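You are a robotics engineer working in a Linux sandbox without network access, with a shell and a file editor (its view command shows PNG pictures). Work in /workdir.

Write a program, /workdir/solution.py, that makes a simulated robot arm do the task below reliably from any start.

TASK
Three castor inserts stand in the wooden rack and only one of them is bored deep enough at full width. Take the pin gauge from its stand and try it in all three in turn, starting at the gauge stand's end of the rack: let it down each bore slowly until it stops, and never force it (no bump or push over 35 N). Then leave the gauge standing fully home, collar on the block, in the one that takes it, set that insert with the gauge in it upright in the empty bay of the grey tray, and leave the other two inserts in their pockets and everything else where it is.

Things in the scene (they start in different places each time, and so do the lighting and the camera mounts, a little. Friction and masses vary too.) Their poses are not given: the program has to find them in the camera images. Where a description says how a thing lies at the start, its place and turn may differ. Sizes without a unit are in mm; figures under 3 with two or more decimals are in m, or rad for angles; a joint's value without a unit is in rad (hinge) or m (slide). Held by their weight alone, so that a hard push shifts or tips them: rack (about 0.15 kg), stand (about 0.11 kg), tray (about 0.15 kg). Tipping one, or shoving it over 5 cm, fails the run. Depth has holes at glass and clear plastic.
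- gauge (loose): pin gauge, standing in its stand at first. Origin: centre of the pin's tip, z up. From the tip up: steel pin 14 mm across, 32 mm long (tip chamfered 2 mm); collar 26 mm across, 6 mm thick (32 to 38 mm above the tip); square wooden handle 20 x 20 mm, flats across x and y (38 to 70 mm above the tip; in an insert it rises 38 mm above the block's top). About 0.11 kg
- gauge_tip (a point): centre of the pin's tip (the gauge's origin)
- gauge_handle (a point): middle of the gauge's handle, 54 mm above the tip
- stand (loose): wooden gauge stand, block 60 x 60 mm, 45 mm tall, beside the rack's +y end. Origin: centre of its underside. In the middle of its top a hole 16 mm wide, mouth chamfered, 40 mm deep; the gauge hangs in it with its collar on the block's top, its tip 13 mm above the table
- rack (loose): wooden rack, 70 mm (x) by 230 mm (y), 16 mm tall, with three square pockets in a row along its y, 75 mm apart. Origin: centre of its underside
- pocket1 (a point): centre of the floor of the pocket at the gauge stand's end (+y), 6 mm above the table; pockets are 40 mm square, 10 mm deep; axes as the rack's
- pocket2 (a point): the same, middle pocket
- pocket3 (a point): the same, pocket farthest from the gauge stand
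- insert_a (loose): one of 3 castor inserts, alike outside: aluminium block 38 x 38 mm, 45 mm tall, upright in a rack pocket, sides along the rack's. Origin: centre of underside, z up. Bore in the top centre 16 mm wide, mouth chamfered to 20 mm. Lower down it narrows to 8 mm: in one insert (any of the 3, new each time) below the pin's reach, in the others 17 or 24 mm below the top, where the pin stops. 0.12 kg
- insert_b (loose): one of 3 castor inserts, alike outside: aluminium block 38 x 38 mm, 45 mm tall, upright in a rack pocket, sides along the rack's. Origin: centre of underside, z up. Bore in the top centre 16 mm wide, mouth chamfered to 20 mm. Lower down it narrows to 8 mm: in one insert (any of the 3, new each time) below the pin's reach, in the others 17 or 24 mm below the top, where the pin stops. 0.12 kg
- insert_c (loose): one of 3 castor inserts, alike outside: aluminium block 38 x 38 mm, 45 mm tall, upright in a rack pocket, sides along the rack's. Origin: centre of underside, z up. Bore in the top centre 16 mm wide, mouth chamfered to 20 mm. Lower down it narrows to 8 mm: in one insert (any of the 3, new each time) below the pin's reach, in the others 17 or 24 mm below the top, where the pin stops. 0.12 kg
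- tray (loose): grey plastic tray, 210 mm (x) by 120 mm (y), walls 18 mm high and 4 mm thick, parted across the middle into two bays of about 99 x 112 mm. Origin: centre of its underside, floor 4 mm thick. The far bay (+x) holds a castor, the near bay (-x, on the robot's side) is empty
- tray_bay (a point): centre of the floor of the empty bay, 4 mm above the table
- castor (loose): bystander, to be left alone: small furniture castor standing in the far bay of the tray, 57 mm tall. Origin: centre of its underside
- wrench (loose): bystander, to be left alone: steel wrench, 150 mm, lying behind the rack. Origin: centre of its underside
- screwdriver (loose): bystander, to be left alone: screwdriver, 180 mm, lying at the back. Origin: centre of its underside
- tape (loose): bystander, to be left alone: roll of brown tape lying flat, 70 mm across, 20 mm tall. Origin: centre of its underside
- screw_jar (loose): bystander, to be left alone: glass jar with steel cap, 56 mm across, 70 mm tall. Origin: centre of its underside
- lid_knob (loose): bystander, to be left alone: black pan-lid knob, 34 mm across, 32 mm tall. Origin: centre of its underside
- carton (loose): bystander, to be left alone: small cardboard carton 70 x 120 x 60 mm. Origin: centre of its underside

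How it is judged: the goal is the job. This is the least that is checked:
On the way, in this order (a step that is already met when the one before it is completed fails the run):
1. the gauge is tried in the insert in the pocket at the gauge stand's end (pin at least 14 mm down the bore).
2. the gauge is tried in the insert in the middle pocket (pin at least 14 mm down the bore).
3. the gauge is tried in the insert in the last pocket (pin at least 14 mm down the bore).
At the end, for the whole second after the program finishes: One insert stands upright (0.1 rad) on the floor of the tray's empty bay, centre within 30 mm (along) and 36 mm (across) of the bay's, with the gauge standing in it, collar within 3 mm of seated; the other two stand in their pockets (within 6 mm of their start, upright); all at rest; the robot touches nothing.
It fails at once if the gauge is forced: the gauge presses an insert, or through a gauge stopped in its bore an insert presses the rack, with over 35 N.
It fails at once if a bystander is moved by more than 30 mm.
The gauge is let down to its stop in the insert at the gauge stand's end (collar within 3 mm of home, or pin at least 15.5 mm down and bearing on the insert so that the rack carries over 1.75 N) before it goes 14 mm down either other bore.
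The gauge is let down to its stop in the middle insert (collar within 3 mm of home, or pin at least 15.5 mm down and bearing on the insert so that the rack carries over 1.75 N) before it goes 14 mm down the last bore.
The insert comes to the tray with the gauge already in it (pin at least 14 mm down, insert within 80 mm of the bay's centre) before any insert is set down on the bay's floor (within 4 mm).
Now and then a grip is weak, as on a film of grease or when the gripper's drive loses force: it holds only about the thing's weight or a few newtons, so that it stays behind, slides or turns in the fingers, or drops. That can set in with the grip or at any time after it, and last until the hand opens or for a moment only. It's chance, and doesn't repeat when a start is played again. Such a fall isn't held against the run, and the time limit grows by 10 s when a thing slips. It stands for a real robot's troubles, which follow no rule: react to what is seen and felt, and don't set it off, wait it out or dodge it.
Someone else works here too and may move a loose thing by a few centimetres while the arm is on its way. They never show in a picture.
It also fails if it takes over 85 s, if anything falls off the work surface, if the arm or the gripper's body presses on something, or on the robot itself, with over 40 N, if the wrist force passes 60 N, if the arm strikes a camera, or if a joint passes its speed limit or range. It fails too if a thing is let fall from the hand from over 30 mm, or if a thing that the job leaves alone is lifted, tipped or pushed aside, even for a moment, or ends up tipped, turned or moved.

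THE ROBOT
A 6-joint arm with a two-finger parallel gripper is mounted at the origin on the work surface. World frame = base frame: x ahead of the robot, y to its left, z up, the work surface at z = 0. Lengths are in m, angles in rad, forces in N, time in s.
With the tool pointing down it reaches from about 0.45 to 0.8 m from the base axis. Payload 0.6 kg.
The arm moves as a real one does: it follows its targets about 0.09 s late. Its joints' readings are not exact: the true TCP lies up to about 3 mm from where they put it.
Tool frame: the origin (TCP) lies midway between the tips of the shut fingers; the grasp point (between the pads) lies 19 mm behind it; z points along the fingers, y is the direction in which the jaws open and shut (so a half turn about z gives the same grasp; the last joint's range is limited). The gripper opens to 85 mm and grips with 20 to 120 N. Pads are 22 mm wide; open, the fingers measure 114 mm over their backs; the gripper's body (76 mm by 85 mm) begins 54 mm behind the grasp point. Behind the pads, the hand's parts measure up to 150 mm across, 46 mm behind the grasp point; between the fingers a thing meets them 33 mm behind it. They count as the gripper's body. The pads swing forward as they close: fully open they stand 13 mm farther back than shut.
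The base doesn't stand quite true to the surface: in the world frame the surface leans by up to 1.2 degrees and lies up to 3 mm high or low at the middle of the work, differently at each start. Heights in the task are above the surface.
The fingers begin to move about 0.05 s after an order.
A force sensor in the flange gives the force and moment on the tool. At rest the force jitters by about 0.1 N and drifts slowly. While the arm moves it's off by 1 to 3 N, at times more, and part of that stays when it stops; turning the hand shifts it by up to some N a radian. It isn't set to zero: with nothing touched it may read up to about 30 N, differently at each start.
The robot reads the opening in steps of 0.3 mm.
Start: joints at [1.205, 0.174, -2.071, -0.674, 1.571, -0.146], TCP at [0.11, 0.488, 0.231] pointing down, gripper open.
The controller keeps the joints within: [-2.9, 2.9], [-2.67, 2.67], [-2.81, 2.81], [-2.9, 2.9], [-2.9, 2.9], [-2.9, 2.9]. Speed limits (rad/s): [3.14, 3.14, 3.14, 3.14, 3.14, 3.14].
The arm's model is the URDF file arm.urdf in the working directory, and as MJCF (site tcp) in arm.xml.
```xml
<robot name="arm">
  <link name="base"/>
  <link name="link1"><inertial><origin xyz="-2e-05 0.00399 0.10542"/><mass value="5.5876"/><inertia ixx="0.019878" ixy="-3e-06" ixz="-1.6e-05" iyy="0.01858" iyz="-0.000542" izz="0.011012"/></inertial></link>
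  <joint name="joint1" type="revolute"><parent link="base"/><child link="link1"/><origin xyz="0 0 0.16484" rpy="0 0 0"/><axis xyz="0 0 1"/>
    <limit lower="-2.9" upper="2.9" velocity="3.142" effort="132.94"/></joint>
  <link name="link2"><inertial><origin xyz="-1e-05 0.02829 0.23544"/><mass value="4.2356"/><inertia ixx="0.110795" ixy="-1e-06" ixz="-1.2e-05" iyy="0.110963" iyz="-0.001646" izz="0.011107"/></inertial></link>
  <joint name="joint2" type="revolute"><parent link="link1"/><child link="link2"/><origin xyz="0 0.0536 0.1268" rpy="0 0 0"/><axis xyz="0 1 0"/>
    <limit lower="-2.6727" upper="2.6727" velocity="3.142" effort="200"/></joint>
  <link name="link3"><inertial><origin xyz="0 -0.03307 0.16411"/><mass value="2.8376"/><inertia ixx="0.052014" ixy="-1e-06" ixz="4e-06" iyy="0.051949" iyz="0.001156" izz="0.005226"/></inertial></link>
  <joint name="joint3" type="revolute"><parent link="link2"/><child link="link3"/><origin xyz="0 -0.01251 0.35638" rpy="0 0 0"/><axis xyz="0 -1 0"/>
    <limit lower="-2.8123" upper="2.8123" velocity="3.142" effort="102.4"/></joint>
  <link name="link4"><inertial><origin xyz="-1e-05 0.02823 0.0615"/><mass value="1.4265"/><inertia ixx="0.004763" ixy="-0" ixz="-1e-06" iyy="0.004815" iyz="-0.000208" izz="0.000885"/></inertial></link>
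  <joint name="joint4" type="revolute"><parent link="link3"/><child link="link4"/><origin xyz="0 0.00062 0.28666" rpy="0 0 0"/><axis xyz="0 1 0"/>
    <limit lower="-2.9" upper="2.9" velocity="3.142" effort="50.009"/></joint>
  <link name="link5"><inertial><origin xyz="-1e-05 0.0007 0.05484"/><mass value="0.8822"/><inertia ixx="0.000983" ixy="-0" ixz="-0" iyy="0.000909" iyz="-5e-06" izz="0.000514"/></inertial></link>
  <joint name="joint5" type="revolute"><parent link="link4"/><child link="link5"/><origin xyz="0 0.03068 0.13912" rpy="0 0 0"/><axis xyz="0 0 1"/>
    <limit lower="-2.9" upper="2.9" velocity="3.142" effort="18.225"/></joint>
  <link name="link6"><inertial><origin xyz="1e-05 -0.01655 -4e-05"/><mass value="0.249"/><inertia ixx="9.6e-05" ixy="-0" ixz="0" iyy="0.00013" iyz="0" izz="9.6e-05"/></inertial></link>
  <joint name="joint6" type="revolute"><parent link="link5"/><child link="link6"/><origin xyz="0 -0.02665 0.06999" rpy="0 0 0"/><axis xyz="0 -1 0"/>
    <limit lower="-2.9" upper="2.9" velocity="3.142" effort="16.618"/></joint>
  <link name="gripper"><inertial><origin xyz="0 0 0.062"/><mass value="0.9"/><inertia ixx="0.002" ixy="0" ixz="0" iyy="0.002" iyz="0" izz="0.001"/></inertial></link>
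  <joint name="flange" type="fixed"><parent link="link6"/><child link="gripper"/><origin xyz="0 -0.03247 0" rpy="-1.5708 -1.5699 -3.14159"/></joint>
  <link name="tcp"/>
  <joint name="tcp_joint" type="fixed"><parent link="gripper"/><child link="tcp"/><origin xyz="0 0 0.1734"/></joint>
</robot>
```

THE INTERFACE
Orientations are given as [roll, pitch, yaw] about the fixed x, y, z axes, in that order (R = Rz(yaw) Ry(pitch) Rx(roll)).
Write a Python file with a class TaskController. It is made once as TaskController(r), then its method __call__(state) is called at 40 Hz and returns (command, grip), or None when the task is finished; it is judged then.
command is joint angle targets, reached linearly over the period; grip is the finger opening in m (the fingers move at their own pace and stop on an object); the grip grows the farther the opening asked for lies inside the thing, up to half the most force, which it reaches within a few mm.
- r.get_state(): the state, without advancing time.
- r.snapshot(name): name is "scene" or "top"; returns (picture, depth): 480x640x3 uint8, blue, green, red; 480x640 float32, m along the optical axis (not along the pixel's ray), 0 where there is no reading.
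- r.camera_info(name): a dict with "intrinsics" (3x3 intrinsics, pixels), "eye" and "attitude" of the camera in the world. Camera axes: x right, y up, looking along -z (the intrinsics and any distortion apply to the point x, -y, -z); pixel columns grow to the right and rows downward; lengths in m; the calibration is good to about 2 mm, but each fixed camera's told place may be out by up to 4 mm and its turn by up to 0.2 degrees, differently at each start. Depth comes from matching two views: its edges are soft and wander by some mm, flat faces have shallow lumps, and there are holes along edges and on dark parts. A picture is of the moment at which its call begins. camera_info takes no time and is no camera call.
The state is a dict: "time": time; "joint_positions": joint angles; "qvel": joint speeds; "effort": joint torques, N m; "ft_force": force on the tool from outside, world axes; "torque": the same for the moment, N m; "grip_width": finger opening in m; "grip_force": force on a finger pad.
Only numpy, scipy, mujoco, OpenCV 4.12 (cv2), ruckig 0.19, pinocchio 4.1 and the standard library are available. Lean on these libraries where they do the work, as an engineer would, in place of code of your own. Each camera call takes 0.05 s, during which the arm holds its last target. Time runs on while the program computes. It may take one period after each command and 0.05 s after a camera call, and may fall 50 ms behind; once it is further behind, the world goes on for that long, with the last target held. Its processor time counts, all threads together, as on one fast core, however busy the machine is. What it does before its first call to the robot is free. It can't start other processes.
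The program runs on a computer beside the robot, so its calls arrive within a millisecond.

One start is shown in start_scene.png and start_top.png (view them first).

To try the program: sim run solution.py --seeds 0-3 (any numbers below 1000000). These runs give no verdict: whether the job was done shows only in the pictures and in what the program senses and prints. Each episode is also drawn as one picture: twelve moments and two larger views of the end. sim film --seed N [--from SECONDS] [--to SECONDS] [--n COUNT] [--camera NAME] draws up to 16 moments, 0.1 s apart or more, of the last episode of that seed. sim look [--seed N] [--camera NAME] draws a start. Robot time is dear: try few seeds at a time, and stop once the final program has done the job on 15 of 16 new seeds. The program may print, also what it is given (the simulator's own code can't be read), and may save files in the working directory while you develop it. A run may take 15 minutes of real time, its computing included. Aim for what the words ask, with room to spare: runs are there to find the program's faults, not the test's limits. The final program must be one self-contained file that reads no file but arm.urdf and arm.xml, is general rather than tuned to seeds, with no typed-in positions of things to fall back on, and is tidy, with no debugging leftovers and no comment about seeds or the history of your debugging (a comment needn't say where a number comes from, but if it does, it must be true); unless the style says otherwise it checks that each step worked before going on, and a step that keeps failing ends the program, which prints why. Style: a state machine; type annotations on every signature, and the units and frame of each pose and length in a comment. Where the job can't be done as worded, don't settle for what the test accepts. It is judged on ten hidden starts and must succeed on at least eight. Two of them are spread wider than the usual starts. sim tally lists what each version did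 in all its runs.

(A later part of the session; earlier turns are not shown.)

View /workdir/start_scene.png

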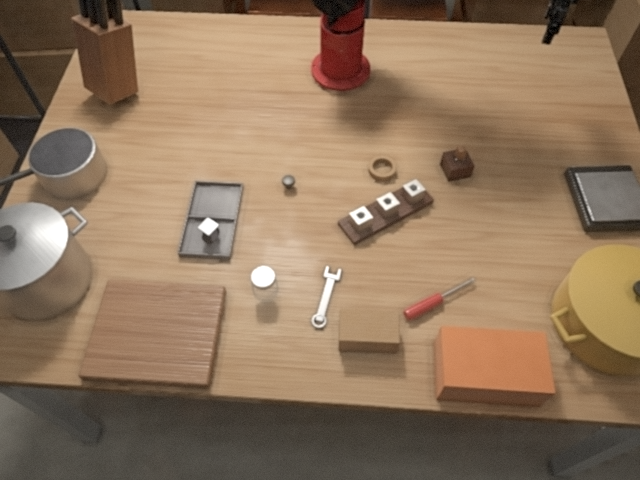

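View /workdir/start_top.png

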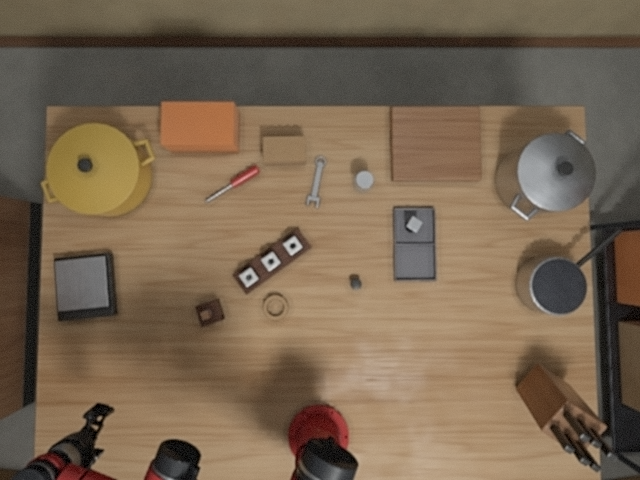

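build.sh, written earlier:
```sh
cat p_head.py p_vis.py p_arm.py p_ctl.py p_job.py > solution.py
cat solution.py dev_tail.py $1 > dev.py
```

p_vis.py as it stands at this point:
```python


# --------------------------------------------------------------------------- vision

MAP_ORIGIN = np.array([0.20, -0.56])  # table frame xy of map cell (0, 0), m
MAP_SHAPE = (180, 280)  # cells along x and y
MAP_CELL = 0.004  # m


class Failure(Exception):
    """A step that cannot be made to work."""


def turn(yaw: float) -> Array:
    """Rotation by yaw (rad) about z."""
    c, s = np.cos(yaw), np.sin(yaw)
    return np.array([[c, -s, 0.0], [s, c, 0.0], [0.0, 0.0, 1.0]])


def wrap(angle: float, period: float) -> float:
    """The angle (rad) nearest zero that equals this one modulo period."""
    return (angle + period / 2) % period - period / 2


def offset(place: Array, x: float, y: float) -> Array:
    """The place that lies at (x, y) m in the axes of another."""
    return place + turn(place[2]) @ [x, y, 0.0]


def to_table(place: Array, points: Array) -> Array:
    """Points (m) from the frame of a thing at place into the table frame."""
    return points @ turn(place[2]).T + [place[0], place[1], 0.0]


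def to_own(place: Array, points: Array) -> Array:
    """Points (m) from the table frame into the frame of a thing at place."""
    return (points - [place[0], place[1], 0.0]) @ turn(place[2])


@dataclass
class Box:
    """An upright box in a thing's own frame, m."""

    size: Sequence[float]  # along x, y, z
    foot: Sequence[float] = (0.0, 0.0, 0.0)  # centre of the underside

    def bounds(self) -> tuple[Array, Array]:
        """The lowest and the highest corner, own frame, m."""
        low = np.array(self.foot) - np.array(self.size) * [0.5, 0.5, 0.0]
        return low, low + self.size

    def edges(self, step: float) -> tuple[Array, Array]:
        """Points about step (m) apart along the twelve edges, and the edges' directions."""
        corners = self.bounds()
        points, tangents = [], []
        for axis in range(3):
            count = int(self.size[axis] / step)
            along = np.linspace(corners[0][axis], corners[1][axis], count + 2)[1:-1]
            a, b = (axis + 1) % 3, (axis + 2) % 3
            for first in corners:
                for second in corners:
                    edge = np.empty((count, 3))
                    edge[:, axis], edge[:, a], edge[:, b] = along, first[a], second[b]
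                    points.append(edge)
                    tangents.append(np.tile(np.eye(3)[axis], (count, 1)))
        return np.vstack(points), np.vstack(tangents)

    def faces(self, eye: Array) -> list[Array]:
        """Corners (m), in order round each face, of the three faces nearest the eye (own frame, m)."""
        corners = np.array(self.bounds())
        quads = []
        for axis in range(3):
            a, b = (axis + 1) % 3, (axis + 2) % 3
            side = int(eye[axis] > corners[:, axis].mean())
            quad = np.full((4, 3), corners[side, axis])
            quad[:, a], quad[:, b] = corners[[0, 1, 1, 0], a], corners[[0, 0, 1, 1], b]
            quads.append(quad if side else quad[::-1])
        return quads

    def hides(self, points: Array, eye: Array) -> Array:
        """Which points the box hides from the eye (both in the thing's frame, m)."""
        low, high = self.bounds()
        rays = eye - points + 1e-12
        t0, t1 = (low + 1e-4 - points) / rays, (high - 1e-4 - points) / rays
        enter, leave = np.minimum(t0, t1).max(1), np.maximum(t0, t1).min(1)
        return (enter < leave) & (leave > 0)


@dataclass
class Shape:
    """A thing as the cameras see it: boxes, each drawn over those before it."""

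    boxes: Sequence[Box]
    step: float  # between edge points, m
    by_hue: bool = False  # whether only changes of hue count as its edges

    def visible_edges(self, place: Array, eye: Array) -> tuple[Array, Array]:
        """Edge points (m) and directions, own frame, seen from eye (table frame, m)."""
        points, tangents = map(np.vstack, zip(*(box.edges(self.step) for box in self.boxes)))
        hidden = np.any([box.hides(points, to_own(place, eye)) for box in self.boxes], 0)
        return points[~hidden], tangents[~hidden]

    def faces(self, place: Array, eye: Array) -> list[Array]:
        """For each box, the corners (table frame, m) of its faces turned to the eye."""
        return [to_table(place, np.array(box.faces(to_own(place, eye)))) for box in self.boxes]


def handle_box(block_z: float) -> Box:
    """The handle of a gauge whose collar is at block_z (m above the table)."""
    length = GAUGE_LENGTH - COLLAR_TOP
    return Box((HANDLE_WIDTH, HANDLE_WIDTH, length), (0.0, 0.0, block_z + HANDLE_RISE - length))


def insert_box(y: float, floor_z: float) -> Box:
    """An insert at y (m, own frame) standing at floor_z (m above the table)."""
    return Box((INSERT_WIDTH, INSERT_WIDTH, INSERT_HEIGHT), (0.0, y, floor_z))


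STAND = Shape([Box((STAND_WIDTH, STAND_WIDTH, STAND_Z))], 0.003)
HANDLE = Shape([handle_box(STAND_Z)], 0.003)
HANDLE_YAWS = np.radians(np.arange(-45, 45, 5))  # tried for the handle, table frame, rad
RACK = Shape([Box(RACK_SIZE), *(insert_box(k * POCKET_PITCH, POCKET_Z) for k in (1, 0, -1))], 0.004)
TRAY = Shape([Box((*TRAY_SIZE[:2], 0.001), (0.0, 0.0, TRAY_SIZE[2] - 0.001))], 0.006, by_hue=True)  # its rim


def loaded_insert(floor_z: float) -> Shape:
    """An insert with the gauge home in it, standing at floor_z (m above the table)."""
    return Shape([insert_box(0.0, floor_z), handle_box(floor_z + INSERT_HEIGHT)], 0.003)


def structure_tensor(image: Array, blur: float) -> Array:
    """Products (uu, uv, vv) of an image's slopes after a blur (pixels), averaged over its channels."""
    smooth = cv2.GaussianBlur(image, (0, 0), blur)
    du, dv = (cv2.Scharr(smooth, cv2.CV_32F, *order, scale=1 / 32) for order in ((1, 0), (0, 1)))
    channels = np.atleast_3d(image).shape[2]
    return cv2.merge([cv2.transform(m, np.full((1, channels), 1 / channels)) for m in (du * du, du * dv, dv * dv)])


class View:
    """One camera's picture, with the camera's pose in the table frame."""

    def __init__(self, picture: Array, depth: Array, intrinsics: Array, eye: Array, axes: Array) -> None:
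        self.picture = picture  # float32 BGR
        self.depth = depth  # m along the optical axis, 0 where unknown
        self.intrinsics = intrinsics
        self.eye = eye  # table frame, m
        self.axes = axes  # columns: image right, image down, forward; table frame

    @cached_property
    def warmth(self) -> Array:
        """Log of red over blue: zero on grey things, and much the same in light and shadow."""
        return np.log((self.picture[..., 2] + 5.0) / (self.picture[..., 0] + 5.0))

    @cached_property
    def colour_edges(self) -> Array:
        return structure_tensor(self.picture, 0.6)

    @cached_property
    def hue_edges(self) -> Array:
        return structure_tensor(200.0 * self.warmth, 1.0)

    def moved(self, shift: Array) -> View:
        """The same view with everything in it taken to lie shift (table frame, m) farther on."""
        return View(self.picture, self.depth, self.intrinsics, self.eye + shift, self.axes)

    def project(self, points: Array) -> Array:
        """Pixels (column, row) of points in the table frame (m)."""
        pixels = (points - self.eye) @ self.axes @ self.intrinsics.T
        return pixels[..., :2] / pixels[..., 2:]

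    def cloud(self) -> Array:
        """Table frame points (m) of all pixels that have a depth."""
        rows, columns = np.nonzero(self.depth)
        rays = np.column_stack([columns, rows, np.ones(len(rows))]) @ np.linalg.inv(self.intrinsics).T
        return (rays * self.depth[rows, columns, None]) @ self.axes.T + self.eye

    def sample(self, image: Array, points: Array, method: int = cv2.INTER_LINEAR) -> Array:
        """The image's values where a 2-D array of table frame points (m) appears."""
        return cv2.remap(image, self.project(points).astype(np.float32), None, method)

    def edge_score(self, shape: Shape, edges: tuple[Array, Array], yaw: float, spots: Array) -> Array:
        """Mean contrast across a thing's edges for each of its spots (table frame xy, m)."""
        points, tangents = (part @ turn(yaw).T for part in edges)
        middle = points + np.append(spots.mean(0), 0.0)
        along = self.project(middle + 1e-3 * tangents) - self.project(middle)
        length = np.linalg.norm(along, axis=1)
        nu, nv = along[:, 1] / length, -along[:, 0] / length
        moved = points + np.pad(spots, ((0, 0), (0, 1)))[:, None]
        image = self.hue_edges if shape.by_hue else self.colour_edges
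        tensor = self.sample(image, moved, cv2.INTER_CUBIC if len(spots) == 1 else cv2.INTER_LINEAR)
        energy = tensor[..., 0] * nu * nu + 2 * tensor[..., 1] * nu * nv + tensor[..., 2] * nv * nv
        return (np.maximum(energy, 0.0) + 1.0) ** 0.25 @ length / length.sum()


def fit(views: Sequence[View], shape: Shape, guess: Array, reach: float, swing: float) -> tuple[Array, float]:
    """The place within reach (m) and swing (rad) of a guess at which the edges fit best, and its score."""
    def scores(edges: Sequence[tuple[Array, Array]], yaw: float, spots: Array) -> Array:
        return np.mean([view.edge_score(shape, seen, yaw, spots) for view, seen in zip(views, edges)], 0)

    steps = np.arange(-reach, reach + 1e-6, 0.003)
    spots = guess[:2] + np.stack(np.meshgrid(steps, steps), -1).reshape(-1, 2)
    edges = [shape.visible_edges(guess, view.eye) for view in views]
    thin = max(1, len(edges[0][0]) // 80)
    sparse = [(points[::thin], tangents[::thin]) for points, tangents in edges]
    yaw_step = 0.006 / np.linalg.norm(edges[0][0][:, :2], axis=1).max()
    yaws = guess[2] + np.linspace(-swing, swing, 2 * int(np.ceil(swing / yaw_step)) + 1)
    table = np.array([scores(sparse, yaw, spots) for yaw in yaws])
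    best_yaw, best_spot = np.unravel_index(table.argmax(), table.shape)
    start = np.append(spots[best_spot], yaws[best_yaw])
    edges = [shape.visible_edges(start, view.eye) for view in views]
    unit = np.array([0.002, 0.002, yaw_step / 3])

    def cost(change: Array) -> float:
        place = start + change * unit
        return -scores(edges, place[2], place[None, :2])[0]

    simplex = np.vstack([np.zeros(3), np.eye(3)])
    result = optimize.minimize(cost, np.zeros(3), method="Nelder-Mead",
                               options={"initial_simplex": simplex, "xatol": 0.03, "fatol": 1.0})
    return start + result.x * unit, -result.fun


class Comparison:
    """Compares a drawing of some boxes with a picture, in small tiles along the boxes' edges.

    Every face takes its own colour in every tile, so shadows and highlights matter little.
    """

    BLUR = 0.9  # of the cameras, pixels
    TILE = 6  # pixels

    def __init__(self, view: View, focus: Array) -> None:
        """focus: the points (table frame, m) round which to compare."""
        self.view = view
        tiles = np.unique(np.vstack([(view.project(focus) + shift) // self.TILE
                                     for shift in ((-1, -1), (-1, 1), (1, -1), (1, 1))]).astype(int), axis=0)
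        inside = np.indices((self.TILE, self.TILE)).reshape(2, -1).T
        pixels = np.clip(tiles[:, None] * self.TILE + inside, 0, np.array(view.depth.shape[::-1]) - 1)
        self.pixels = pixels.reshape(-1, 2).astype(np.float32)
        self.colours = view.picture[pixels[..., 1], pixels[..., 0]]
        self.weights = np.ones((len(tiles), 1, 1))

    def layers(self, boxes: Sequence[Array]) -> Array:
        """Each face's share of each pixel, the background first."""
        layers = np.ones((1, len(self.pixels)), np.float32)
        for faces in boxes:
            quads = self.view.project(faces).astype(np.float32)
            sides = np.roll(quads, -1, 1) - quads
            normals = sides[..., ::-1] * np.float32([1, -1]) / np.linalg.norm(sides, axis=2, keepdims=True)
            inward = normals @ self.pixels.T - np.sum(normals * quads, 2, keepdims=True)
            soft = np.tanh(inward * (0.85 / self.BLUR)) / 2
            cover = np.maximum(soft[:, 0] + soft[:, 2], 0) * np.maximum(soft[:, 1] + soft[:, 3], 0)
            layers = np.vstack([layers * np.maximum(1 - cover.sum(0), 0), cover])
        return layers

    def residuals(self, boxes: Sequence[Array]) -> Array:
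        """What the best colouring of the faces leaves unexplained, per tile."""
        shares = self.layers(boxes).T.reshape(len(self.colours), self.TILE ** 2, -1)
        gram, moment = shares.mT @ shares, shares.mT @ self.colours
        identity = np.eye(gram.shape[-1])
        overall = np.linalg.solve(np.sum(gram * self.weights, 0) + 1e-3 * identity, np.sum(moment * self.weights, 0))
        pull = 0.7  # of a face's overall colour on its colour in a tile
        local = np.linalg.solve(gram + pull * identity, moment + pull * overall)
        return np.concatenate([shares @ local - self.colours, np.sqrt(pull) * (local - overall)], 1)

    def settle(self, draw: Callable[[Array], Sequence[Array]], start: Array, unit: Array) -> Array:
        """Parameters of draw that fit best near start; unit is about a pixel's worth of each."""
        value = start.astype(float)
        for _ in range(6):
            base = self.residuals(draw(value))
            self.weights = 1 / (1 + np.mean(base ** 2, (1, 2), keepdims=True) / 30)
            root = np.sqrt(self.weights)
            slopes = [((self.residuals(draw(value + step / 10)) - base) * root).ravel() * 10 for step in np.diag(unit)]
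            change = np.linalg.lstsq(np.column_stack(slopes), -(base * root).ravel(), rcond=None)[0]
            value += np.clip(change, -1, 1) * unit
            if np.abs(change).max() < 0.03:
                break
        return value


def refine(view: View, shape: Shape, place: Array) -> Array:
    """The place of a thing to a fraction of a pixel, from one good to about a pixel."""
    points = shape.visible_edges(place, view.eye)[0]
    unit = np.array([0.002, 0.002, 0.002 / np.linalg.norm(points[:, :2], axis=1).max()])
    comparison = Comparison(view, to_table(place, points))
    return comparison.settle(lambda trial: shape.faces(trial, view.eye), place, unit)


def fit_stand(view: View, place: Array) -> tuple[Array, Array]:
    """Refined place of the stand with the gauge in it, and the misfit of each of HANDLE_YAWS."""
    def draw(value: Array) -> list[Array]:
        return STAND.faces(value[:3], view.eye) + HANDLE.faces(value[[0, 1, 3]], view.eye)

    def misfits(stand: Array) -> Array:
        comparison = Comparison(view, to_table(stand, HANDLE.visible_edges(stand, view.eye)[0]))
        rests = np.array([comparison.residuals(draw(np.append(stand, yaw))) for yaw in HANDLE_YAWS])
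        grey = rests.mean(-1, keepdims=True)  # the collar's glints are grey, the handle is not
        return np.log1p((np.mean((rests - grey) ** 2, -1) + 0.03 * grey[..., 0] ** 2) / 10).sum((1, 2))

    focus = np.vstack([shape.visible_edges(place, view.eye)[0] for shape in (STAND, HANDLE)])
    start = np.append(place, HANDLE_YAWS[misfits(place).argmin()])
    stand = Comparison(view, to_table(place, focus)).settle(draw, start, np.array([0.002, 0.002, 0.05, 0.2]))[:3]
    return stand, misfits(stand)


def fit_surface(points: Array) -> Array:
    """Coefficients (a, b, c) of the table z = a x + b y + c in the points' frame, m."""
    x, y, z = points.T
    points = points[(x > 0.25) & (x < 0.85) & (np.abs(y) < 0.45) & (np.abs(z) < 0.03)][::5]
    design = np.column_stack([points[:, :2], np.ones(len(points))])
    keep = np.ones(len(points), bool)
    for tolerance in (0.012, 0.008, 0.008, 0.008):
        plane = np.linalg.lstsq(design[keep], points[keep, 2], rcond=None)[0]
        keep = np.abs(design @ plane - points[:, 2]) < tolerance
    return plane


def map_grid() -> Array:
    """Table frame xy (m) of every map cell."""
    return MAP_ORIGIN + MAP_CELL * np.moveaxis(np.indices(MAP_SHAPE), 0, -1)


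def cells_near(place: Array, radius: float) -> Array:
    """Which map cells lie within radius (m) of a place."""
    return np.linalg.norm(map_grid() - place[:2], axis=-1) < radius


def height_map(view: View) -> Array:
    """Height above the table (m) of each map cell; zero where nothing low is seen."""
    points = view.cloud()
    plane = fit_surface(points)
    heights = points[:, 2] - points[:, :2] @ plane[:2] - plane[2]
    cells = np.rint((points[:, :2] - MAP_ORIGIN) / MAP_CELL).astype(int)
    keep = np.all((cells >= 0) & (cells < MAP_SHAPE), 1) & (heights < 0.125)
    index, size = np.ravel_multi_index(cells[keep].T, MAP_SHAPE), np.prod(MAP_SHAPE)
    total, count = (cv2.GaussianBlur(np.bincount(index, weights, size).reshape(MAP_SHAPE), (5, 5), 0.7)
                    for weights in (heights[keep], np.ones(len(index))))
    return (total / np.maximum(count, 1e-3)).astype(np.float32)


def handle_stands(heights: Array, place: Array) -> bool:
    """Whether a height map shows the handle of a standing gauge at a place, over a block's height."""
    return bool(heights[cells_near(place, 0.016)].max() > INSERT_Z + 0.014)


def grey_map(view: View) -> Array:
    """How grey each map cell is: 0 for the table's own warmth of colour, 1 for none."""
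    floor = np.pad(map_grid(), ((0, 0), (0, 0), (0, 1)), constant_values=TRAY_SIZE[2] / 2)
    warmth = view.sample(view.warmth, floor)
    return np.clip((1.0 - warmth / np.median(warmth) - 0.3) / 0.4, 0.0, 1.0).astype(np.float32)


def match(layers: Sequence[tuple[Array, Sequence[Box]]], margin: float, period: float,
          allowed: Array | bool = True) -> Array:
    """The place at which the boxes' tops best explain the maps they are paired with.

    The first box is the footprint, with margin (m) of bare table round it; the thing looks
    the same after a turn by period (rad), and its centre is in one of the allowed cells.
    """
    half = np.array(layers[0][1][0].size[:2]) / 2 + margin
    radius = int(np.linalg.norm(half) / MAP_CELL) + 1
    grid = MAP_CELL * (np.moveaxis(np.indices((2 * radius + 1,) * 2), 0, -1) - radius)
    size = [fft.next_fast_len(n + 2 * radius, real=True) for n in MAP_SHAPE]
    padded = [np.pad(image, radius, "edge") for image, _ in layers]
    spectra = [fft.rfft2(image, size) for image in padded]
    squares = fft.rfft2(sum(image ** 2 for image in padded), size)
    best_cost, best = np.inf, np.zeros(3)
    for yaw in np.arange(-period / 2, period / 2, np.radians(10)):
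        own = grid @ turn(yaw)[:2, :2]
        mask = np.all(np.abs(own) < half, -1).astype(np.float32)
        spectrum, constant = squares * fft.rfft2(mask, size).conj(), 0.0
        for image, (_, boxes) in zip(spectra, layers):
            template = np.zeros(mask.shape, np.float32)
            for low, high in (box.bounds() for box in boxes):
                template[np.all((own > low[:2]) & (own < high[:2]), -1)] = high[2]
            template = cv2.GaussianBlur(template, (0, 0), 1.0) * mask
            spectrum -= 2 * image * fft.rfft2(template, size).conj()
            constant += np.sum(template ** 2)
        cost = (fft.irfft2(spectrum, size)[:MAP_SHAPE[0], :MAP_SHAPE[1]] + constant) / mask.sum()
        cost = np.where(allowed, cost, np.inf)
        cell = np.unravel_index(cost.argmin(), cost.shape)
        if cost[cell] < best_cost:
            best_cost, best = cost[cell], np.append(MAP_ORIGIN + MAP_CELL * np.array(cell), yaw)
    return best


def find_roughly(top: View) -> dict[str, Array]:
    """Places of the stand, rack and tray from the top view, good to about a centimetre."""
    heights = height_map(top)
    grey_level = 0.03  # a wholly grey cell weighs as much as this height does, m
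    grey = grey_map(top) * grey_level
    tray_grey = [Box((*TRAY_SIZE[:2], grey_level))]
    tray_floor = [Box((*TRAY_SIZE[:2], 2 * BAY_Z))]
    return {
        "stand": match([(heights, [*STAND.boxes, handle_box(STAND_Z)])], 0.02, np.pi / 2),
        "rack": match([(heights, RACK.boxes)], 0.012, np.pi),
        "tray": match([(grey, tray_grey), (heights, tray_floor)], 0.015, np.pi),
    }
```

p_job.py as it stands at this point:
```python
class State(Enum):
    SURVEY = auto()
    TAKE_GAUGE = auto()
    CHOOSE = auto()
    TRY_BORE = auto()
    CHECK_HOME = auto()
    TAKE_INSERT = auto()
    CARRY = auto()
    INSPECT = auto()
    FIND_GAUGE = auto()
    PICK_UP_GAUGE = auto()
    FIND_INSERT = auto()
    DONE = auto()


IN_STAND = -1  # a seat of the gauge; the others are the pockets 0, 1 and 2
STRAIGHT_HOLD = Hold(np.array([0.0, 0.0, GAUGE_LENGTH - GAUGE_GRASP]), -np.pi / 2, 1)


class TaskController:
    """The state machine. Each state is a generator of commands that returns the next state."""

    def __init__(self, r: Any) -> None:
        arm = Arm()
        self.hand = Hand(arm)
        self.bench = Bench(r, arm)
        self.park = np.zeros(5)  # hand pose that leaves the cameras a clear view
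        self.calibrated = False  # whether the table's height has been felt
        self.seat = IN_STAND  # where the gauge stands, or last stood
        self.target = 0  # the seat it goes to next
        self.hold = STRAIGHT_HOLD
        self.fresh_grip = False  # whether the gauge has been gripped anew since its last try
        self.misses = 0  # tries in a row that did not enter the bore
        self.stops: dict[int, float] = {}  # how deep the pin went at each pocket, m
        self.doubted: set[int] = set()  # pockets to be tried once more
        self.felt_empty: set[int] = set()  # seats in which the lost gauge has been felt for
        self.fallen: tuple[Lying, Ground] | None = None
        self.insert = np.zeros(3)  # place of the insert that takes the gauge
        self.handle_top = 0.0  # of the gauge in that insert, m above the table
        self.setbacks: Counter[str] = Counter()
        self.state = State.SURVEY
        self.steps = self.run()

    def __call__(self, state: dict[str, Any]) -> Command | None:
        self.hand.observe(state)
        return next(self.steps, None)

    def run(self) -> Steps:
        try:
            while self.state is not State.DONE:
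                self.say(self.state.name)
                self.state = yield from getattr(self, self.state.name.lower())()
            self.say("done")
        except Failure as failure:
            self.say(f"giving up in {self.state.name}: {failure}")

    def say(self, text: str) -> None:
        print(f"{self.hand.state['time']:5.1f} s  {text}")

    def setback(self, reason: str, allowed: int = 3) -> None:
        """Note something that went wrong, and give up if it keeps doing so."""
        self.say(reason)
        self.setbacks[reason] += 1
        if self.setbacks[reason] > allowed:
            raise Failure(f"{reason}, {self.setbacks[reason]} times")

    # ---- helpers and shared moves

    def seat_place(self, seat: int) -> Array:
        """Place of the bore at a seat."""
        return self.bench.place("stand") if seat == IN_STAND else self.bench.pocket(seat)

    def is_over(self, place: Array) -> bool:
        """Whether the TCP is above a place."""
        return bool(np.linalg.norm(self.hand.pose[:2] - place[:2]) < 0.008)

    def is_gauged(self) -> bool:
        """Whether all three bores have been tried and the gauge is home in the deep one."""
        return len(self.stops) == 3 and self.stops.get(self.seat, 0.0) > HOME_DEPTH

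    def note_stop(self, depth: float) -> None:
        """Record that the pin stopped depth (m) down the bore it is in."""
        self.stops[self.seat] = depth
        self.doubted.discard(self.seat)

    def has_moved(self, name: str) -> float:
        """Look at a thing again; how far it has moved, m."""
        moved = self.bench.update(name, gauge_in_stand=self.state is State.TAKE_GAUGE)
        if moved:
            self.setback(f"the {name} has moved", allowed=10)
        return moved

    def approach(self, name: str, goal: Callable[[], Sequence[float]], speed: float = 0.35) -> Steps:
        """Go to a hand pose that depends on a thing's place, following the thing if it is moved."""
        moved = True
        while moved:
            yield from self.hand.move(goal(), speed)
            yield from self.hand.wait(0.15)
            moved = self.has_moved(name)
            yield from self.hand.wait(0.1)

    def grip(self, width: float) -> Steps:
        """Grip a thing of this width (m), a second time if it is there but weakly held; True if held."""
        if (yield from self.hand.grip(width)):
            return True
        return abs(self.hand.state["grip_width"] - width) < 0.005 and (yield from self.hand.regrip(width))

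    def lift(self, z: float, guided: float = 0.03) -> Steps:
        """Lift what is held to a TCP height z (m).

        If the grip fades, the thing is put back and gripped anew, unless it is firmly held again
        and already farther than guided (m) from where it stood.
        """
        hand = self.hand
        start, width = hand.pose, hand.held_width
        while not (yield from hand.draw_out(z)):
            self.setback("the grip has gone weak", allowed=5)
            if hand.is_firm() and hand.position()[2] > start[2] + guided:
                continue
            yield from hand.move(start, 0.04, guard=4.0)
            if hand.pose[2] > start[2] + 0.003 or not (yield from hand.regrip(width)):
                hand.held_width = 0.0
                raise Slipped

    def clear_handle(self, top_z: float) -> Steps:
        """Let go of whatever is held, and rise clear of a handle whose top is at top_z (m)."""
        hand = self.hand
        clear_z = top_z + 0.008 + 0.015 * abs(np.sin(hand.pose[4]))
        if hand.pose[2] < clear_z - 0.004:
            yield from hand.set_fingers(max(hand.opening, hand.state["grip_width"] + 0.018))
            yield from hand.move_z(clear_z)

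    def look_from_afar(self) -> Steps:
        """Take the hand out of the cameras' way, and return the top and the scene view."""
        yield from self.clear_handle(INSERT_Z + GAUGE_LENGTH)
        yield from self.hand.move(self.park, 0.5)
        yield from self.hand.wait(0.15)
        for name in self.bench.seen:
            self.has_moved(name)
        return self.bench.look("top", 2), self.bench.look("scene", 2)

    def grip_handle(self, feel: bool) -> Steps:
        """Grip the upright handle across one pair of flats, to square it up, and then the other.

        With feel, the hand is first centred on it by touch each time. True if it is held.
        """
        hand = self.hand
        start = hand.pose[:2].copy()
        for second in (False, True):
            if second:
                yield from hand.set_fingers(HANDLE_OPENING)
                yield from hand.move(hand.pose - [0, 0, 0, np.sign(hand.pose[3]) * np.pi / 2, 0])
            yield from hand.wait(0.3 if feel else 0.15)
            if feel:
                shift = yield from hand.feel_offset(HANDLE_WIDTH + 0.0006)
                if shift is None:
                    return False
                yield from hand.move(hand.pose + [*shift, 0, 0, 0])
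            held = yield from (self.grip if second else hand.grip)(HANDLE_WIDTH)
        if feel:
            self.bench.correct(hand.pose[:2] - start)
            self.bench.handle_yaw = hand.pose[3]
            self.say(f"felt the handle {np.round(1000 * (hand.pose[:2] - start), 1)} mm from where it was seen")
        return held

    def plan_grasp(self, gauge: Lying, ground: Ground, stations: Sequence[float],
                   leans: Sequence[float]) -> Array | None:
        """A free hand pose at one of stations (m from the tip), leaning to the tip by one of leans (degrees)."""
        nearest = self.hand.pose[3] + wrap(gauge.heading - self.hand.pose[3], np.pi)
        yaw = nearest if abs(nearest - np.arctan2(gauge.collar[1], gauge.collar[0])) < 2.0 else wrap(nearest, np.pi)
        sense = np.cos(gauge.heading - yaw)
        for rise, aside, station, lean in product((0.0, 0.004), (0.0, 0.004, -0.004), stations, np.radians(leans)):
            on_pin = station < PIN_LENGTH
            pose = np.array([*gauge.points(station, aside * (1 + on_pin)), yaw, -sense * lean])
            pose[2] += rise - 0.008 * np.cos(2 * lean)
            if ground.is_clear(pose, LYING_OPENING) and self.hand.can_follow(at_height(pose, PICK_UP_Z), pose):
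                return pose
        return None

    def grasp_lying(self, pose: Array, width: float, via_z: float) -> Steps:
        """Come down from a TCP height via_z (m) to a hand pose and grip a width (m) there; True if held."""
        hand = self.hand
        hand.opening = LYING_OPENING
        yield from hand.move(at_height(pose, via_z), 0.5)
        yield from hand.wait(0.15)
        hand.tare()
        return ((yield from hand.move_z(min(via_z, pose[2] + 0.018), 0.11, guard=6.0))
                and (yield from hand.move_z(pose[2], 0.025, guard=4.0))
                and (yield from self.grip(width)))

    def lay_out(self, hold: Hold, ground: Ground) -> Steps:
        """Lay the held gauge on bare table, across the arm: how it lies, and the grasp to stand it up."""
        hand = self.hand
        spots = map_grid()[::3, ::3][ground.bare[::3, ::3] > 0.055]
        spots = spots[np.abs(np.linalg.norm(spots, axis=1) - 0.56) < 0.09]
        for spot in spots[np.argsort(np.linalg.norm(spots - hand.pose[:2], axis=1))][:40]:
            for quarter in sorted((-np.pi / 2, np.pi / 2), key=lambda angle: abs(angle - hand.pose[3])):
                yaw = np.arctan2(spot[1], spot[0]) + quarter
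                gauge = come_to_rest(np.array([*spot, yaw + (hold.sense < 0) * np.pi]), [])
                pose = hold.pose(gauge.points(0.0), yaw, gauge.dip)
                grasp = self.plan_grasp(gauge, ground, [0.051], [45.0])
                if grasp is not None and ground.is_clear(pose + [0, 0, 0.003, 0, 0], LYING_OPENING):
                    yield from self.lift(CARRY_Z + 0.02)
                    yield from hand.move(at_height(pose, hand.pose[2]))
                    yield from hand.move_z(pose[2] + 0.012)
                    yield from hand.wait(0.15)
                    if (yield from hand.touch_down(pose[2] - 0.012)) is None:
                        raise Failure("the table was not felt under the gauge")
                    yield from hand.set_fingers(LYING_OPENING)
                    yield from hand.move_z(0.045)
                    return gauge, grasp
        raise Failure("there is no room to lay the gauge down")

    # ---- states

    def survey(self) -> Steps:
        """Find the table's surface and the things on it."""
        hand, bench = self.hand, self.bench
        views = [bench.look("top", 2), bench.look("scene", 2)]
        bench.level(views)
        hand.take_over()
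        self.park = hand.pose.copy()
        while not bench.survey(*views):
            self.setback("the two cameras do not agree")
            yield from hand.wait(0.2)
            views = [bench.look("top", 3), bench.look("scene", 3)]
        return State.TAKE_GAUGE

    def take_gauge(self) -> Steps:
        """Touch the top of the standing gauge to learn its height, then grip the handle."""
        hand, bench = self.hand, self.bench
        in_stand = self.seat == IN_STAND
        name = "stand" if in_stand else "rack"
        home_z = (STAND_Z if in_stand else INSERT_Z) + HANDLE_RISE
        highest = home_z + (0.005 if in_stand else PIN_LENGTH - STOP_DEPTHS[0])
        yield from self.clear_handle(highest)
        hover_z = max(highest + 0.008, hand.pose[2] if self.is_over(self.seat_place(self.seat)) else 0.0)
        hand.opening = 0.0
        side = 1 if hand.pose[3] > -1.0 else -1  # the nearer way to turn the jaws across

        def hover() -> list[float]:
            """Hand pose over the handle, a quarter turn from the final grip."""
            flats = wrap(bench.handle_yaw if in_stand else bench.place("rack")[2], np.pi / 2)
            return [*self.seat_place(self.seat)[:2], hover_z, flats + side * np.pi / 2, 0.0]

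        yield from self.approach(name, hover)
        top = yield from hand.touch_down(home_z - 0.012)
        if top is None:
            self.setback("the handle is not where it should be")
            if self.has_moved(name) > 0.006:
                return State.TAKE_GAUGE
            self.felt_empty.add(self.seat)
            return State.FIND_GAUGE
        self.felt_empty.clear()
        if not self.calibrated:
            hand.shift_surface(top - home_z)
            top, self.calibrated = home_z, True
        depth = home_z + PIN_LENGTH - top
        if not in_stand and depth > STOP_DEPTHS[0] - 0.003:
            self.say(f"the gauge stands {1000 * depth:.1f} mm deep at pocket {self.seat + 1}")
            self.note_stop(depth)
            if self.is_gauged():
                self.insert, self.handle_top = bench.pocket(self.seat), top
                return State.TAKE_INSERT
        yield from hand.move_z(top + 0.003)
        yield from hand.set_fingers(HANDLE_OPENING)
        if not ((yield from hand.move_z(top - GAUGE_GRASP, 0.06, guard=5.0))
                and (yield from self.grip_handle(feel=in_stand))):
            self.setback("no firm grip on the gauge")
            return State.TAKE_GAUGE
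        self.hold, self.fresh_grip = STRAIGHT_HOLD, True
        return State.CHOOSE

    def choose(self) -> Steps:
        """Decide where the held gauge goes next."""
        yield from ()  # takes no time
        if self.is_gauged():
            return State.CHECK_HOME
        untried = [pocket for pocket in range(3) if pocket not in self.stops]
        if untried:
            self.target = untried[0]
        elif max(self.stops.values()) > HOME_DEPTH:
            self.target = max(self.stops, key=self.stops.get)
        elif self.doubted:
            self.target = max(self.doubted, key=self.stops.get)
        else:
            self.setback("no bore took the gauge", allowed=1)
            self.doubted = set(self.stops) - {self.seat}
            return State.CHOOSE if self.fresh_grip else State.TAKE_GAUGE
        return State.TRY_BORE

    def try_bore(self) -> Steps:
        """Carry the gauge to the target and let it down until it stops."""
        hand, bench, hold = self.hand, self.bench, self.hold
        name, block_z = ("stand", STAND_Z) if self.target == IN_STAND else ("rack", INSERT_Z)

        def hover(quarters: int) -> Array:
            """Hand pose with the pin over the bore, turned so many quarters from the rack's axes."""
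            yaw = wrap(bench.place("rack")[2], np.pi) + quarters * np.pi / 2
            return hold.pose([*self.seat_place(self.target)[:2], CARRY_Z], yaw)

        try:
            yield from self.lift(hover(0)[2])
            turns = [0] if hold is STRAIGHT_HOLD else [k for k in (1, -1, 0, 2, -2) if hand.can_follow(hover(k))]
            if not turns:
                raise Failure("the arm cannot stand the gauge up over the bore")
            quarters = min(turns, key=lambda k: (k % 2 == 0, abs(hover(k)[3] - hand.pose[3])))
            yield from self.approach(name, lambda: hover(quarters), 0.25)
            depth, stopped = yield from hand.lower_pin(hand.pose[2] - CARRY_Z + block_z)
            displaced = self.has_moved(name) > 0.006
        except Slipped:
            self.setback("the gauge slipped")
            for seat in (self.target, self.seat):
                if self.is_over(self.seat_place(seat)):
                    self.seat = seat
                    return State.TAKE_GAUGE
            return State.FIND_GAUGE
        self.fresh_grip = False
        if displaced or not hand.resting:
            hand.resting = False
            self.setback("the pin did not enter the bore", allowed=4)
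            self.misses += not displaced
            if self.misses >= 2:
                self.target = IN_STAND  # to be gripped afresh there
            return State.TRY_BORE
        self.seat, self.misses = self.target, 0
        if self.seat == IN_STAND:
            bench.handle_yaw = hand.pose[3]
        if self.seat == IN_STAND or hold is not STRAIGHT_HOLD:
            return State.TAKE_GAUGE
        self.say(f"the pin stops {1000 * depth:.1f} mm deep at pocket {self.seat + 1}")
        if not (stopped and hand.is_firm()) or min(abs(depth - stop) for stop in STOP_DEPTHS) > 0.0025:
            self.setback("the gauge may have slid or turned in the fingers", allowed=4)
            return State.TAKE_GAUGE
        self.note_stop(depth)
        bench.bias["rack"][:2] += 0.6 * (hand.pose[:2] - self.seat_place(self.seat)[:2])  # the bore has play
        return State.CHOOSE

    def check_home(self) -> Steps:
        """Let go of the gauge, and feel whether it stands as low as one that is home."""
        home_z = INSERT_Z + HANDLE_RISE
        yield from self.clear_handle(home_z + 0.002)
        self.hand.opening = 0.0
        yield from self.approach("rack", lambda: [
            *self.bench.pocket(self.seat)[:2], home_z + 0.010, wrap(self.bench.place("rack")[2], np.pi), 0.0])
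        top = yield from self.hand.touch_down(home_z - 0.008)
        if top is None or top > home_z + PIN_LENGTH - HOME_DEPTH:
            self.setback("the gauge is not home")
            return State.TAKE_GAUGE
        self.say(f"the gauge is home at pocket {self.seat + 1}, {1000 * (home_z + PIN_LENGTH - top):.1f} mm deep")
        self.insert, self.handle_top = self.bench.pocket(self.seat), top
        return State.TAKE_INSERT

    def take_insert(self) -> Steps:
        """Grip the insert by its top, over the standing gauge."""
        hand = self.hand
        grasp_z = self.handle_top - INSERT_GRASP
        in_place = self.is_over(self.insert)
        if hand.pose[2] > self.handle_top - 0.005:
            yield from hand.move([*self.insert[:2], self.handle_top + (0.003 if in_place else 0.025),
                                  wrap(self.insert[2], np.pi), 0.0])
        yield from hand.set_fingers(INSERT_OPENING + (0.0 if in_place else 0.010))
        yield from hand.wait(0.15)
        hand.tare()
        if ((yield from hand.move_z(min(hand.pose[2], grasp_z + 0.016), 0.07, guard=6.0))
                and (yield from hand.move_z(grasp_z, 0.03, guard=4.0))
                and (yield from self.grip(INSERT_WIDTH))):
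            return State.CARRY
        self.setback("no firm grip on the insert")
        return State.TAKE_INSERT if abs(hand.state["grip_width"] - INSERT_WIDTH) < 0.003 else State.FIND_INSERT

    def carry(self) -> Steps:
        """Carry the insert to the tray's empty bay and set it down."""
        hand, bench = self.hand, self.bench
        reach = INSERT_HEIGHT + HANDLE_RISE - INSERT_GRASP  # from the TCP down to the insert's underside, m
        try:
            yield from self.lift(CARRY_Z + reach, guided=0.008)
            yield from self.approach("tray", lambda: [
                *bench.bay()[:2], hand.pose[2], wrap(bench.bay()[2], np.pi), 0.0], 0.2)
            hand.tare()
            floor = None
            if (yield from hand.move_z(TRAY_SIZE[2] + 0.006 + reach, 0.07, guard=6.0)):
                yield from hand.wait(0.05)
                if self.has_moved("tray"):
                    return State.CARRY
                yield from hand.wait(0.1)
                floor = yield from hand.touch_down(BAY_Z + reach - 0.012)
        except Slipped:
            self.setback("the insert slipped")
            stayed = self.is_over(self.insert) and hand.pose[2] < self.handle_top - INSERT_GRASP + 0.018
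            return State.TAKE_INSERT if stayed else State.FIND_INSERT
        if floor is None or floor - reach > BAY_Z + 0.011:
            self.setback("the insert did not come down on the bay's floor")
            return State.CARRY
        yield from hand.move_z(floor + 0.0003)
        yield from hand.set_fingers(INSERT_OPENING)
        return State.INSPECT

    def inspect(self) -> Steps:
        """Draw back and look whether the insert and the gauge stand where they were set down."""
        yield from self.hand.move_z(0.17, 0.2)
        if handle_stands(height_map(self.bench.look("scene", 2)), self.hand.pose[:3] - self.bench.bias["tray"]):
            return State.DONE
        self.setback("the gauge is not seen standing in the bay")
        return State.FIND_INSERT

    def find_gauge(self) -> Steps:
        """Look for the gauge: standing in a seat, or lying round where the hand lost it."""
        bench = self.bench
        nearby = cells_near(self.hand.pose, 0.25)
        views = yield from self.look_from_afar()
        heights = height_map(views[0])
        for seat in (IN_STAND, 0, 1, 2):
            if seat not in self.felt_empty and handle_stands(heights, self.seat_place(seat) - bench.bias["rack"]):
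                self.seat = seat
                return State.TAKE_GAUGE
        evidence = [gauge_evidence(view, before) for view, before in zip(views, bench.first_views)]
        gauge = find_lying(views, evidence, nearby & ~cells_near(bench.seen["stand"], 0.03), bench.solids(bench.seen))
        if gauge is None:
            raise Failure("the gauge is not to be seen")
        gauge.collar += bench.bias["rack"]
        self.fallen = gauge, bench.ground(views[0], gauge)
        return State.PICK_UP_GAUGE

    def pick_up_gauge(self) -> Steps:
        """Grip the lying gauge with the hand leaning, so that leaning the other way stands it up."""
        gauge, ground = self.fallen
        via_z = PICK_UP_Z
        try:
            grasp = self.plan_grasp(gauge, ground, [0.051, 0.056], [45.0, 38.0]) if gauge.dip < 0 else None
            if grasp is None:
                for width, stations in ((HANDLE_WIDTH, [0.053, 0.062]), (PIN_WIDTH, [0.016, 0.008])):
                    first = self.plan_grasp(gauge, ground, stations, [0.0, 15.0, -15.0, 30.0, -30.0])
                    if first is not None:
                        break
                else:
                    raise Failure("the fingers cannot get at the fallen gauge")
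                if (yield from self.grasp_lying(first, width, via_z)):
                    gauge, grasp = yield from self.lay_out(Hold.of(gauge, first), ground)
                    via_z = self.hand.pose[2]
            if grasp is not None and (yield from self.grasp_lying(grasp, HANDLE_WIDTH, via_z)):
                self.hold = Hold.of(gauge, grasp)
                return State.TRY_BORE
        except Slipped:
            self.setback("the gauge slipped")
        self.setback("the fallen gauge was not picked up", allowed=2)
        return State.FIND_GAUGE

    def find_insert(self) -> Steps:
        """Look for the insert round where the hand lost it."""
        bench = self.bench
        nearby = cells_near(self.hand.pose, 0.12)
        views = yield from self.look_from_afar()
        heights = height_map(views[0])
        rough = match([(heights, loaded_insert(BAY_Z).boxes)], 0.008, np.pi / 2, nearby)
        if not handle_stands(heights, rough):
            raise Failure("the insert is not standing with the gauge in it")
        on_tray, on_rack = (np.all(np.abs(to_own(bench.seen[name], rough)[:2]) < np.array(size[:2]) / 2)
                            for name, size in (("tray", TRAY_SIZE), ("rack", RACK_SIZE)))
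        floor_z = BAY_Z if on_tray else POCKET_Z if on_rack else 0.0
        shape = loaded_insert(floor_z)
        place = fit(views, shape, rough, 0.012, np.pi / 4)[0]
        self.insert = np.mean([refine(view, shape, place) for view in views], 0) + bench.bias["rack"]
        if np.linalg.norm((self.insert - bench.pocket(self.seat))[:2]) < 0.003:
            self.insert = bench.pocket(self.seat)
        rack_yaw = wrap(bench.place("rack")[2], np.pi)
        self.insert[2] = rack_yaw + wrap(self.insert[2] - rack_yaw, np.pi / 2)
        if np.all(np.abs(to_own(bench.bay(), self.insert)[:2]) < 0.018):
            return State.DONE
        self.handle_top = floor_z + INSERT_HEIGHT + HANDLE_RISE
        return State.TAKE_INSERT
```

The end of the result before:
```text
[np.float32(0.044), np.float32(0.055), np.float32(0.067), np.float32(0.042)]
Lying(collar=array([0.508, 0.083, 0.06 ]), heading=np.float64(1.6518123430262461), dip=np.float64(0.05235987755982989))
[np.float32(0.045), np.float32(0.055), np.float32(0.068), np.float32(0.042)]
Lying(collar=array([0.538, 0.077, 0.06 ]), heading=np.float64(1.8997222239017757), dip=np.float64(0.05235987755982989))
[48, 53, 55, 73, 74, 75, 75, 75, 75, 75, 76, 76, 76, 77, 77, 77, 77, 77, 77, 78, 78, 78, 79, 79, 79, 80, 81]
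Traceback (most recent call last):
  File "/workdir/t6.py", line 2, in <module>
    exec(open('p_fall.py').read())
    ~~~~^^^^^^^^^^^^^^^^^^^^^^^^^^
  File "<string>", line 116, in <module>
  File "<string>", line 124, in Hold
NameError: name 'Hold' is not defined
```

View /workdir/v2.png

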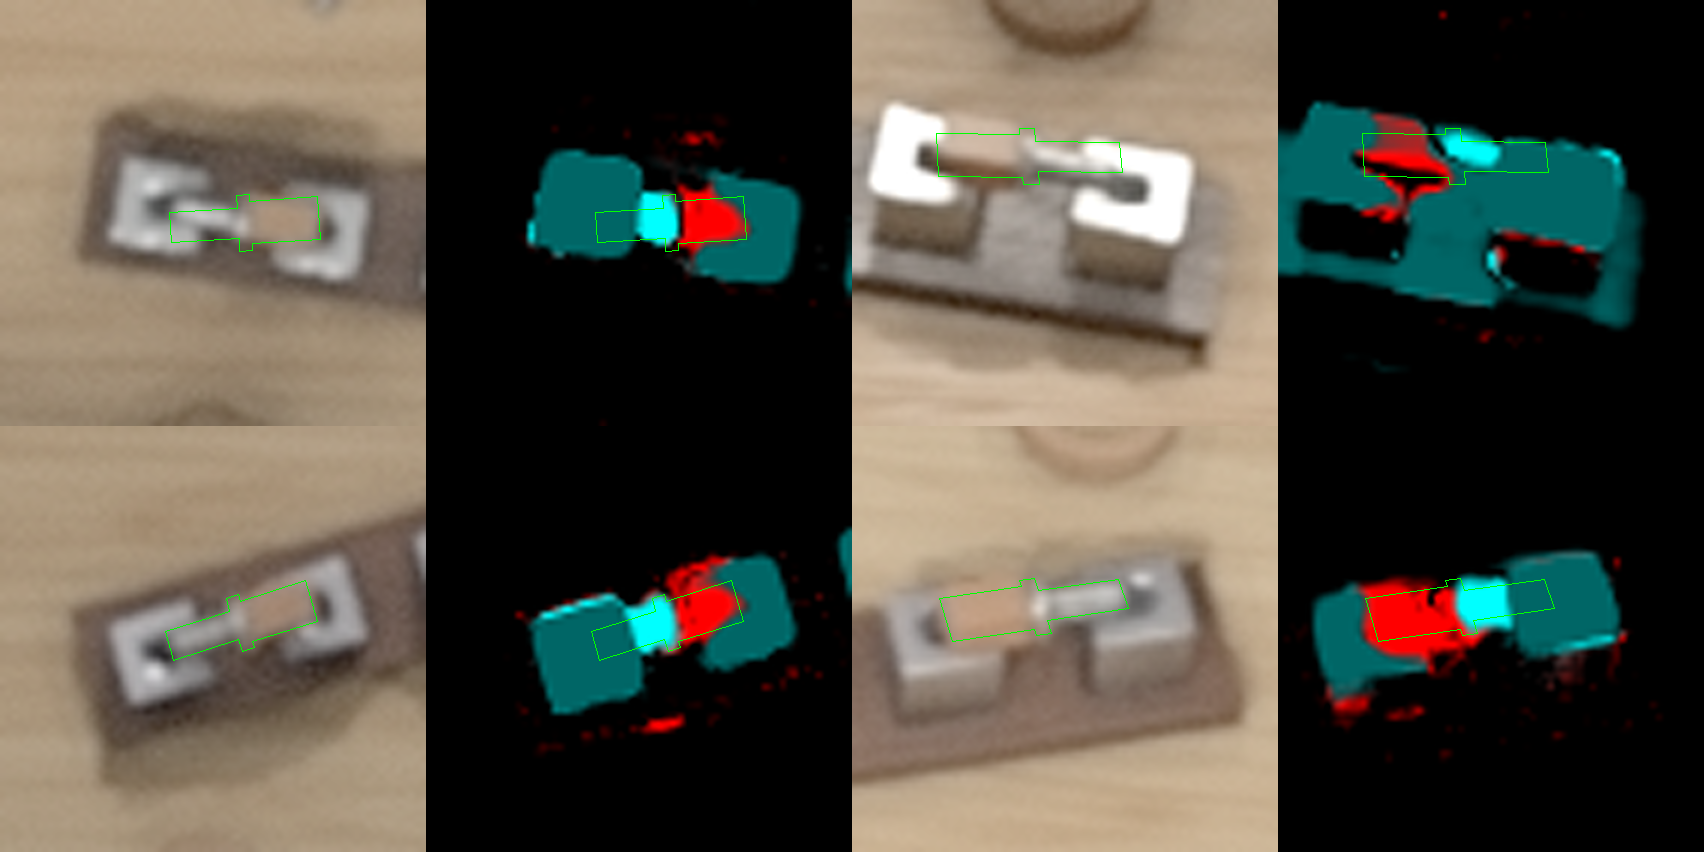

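```bash
cd /workdir; python - <<'E'
def rep(s,a,b):
    assert a in s,a
    return s.replace(a,b)
s=open('p_vis.py').read()
a=s.index('def handle_stands');b=s.index('def grey_map')
s=s[:a]+'''def handle_stands(heights: Array, place: Array, block_z: float) -> bool:
    """Whether a height map shows a gauge standing at a place, in a block at least block_z (m) high."""
    return bool(heights[cells_near(place, 0.016)].max() > block_z + 0.55 * HANDLE_RISE)  # depth blunts the handle


'''+s[b:]
open('p_vis.py','w').write(s)
s=open('p_job.py').read()
s=rep(s,'''            if seat not in self.felt_empty and handle_stands(heights, self.seat_place(seat) - bench.bias["rack"]):
''','''            place, block_z = self.seat_place(seat) - bench.bias["rack"], STAND_Z if seat == IN_STAND else INSERT_Z
            if seat not in self.felt_empty and handle_stands(heights, place, block_z):
''')
s=rep(s,'''        if handle_stands(height_map(self.bench.look("scene", 2)), self.hand.pose[:3] - self.bench.bias["tray"]):
''','''        heights = height_map(self.bench.look("scene", 2))
        if handle_stands(heights, self.hand.pose[:2] - self.bench.bias["tray"][:2], INSERT_HEIGHT):
''')
s=rep(s,"handle_stands(heights, rough)","handle_stands(heights, rough, INSERT_HEIGHT)")
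open('p_job.py','w').write(s)
E
sed -i 's/k=1/k=int(s.id in("e0b123","cfde8c"))/' inj_drop2.py; sh build.sh inj_drop2.py; sim run dev.py --seeds 26,27,9 | grep -v drawn
```

```text
seed 26: ran (69.14 s, 3.32 s of it while the program computed)
  peaks (forces smoothed over 0.04 s; joint_speed as a share of its limit): {'wrist_N': 8.54, 'joint_speed': 0.64}
  printed:
    id e0b123
     10.4 s  felt the handle [-2.1 -0.2] mm from where it was seen
     16.3 s  the pin stops 24.0 mm deep at pocket 1
    INJECT 17.8333 to 1
     18.2 s  the gauge slipped
     18.2 s  FIND_GAUGE
     20.8 s  PICK_UP_GAUGE
     26.3 s  the grip has gone weak
     27.2 s  the grip has gone weak
     45.2 s  the gauge stands 16.7 mm deep at pocket 2
     55.2 s  the pin stops 31.1 mm deep at pocket 3
     57.5 s  the gauge is home at pocket 3, 31.3 mm deep
     67.3 s  done
    moved {'stand': [0.4, 0.4, -0.3], 'rack': [0.3, 0.0, 0.0], 'tray': [3.2, 2.3, -0.6]}
seed 27: ran (63.38 s, 3.17 s of it while the program computed)
  peaks (forces smoothed over 0.04 s; joint_speed as a share of its limit): {'wrist_N': 9.22, 'joint_speed': 0.64}
  printed:
    id cfde8c
      9.9 s  felt the handle [-3.4  1.8] mm from where it was seen
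     10.2 s  the grip has gone weak
     16.8 s  the pin stops 24.8 mm deep at pocket 1
    INJECT 18.3667 to 1
     18.7 s  the gauge slipped
     18.7 s  FIND_GAUGE
     21.3 s  PICK_UP_GAUGE
     37.6 s  the gauge stands 18.2 mm deep at pocket 2
     42.5 s  the grip has gone weak
     49.2 s  the pin stops 34.1 mm deep at pocket 3
     51.6 s  the gauge is home at pocket 3, 32.9 mm deep
     61.6 s  done
    moved {'stand': [0.6, 0.4, -0.0], 'rack': [-0.1, -0.4, -0.2], 'tray': [6.3, 2.8, -0.0]}
seed 9: ran (61.52 s, 3.27 s of it while the program computed)
  peaks (forces smoothed over 0.04 s; joint_speed as a share of its limit): {'wrist_N': 7.81, 'joint_speed': 0.64}
  printed:
    id 4c0b80
     10.4 s  felt the handle [-5.9 -1. ] mm from where it was seen
    INJECT 11.8583 to 0
     12.3 s  the gauge slipped
     12.3 s  FIND_GAUGE
     14.5 s  PICK_UP_GAUGE
     30.1 s  the gauge stands 17.2 mm deep at pocket 1
     39.8 s  the pin stops 24.1 mm deep at pocket 2
     45.8 s  the pin stops 31.9 mm deep at pocket 3
     48.1 s  the gauge is home at pocket 3, 32.0 mm deep
     51.2 s  the grip has gone weak
     59.6 s  done
    moved {'stand': [0.4, -0.2, -0.2], 'rack': [-0.4, 0.5, -0.0], 'tray': [2.5, -1.3, 0.8]}
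3 run
```

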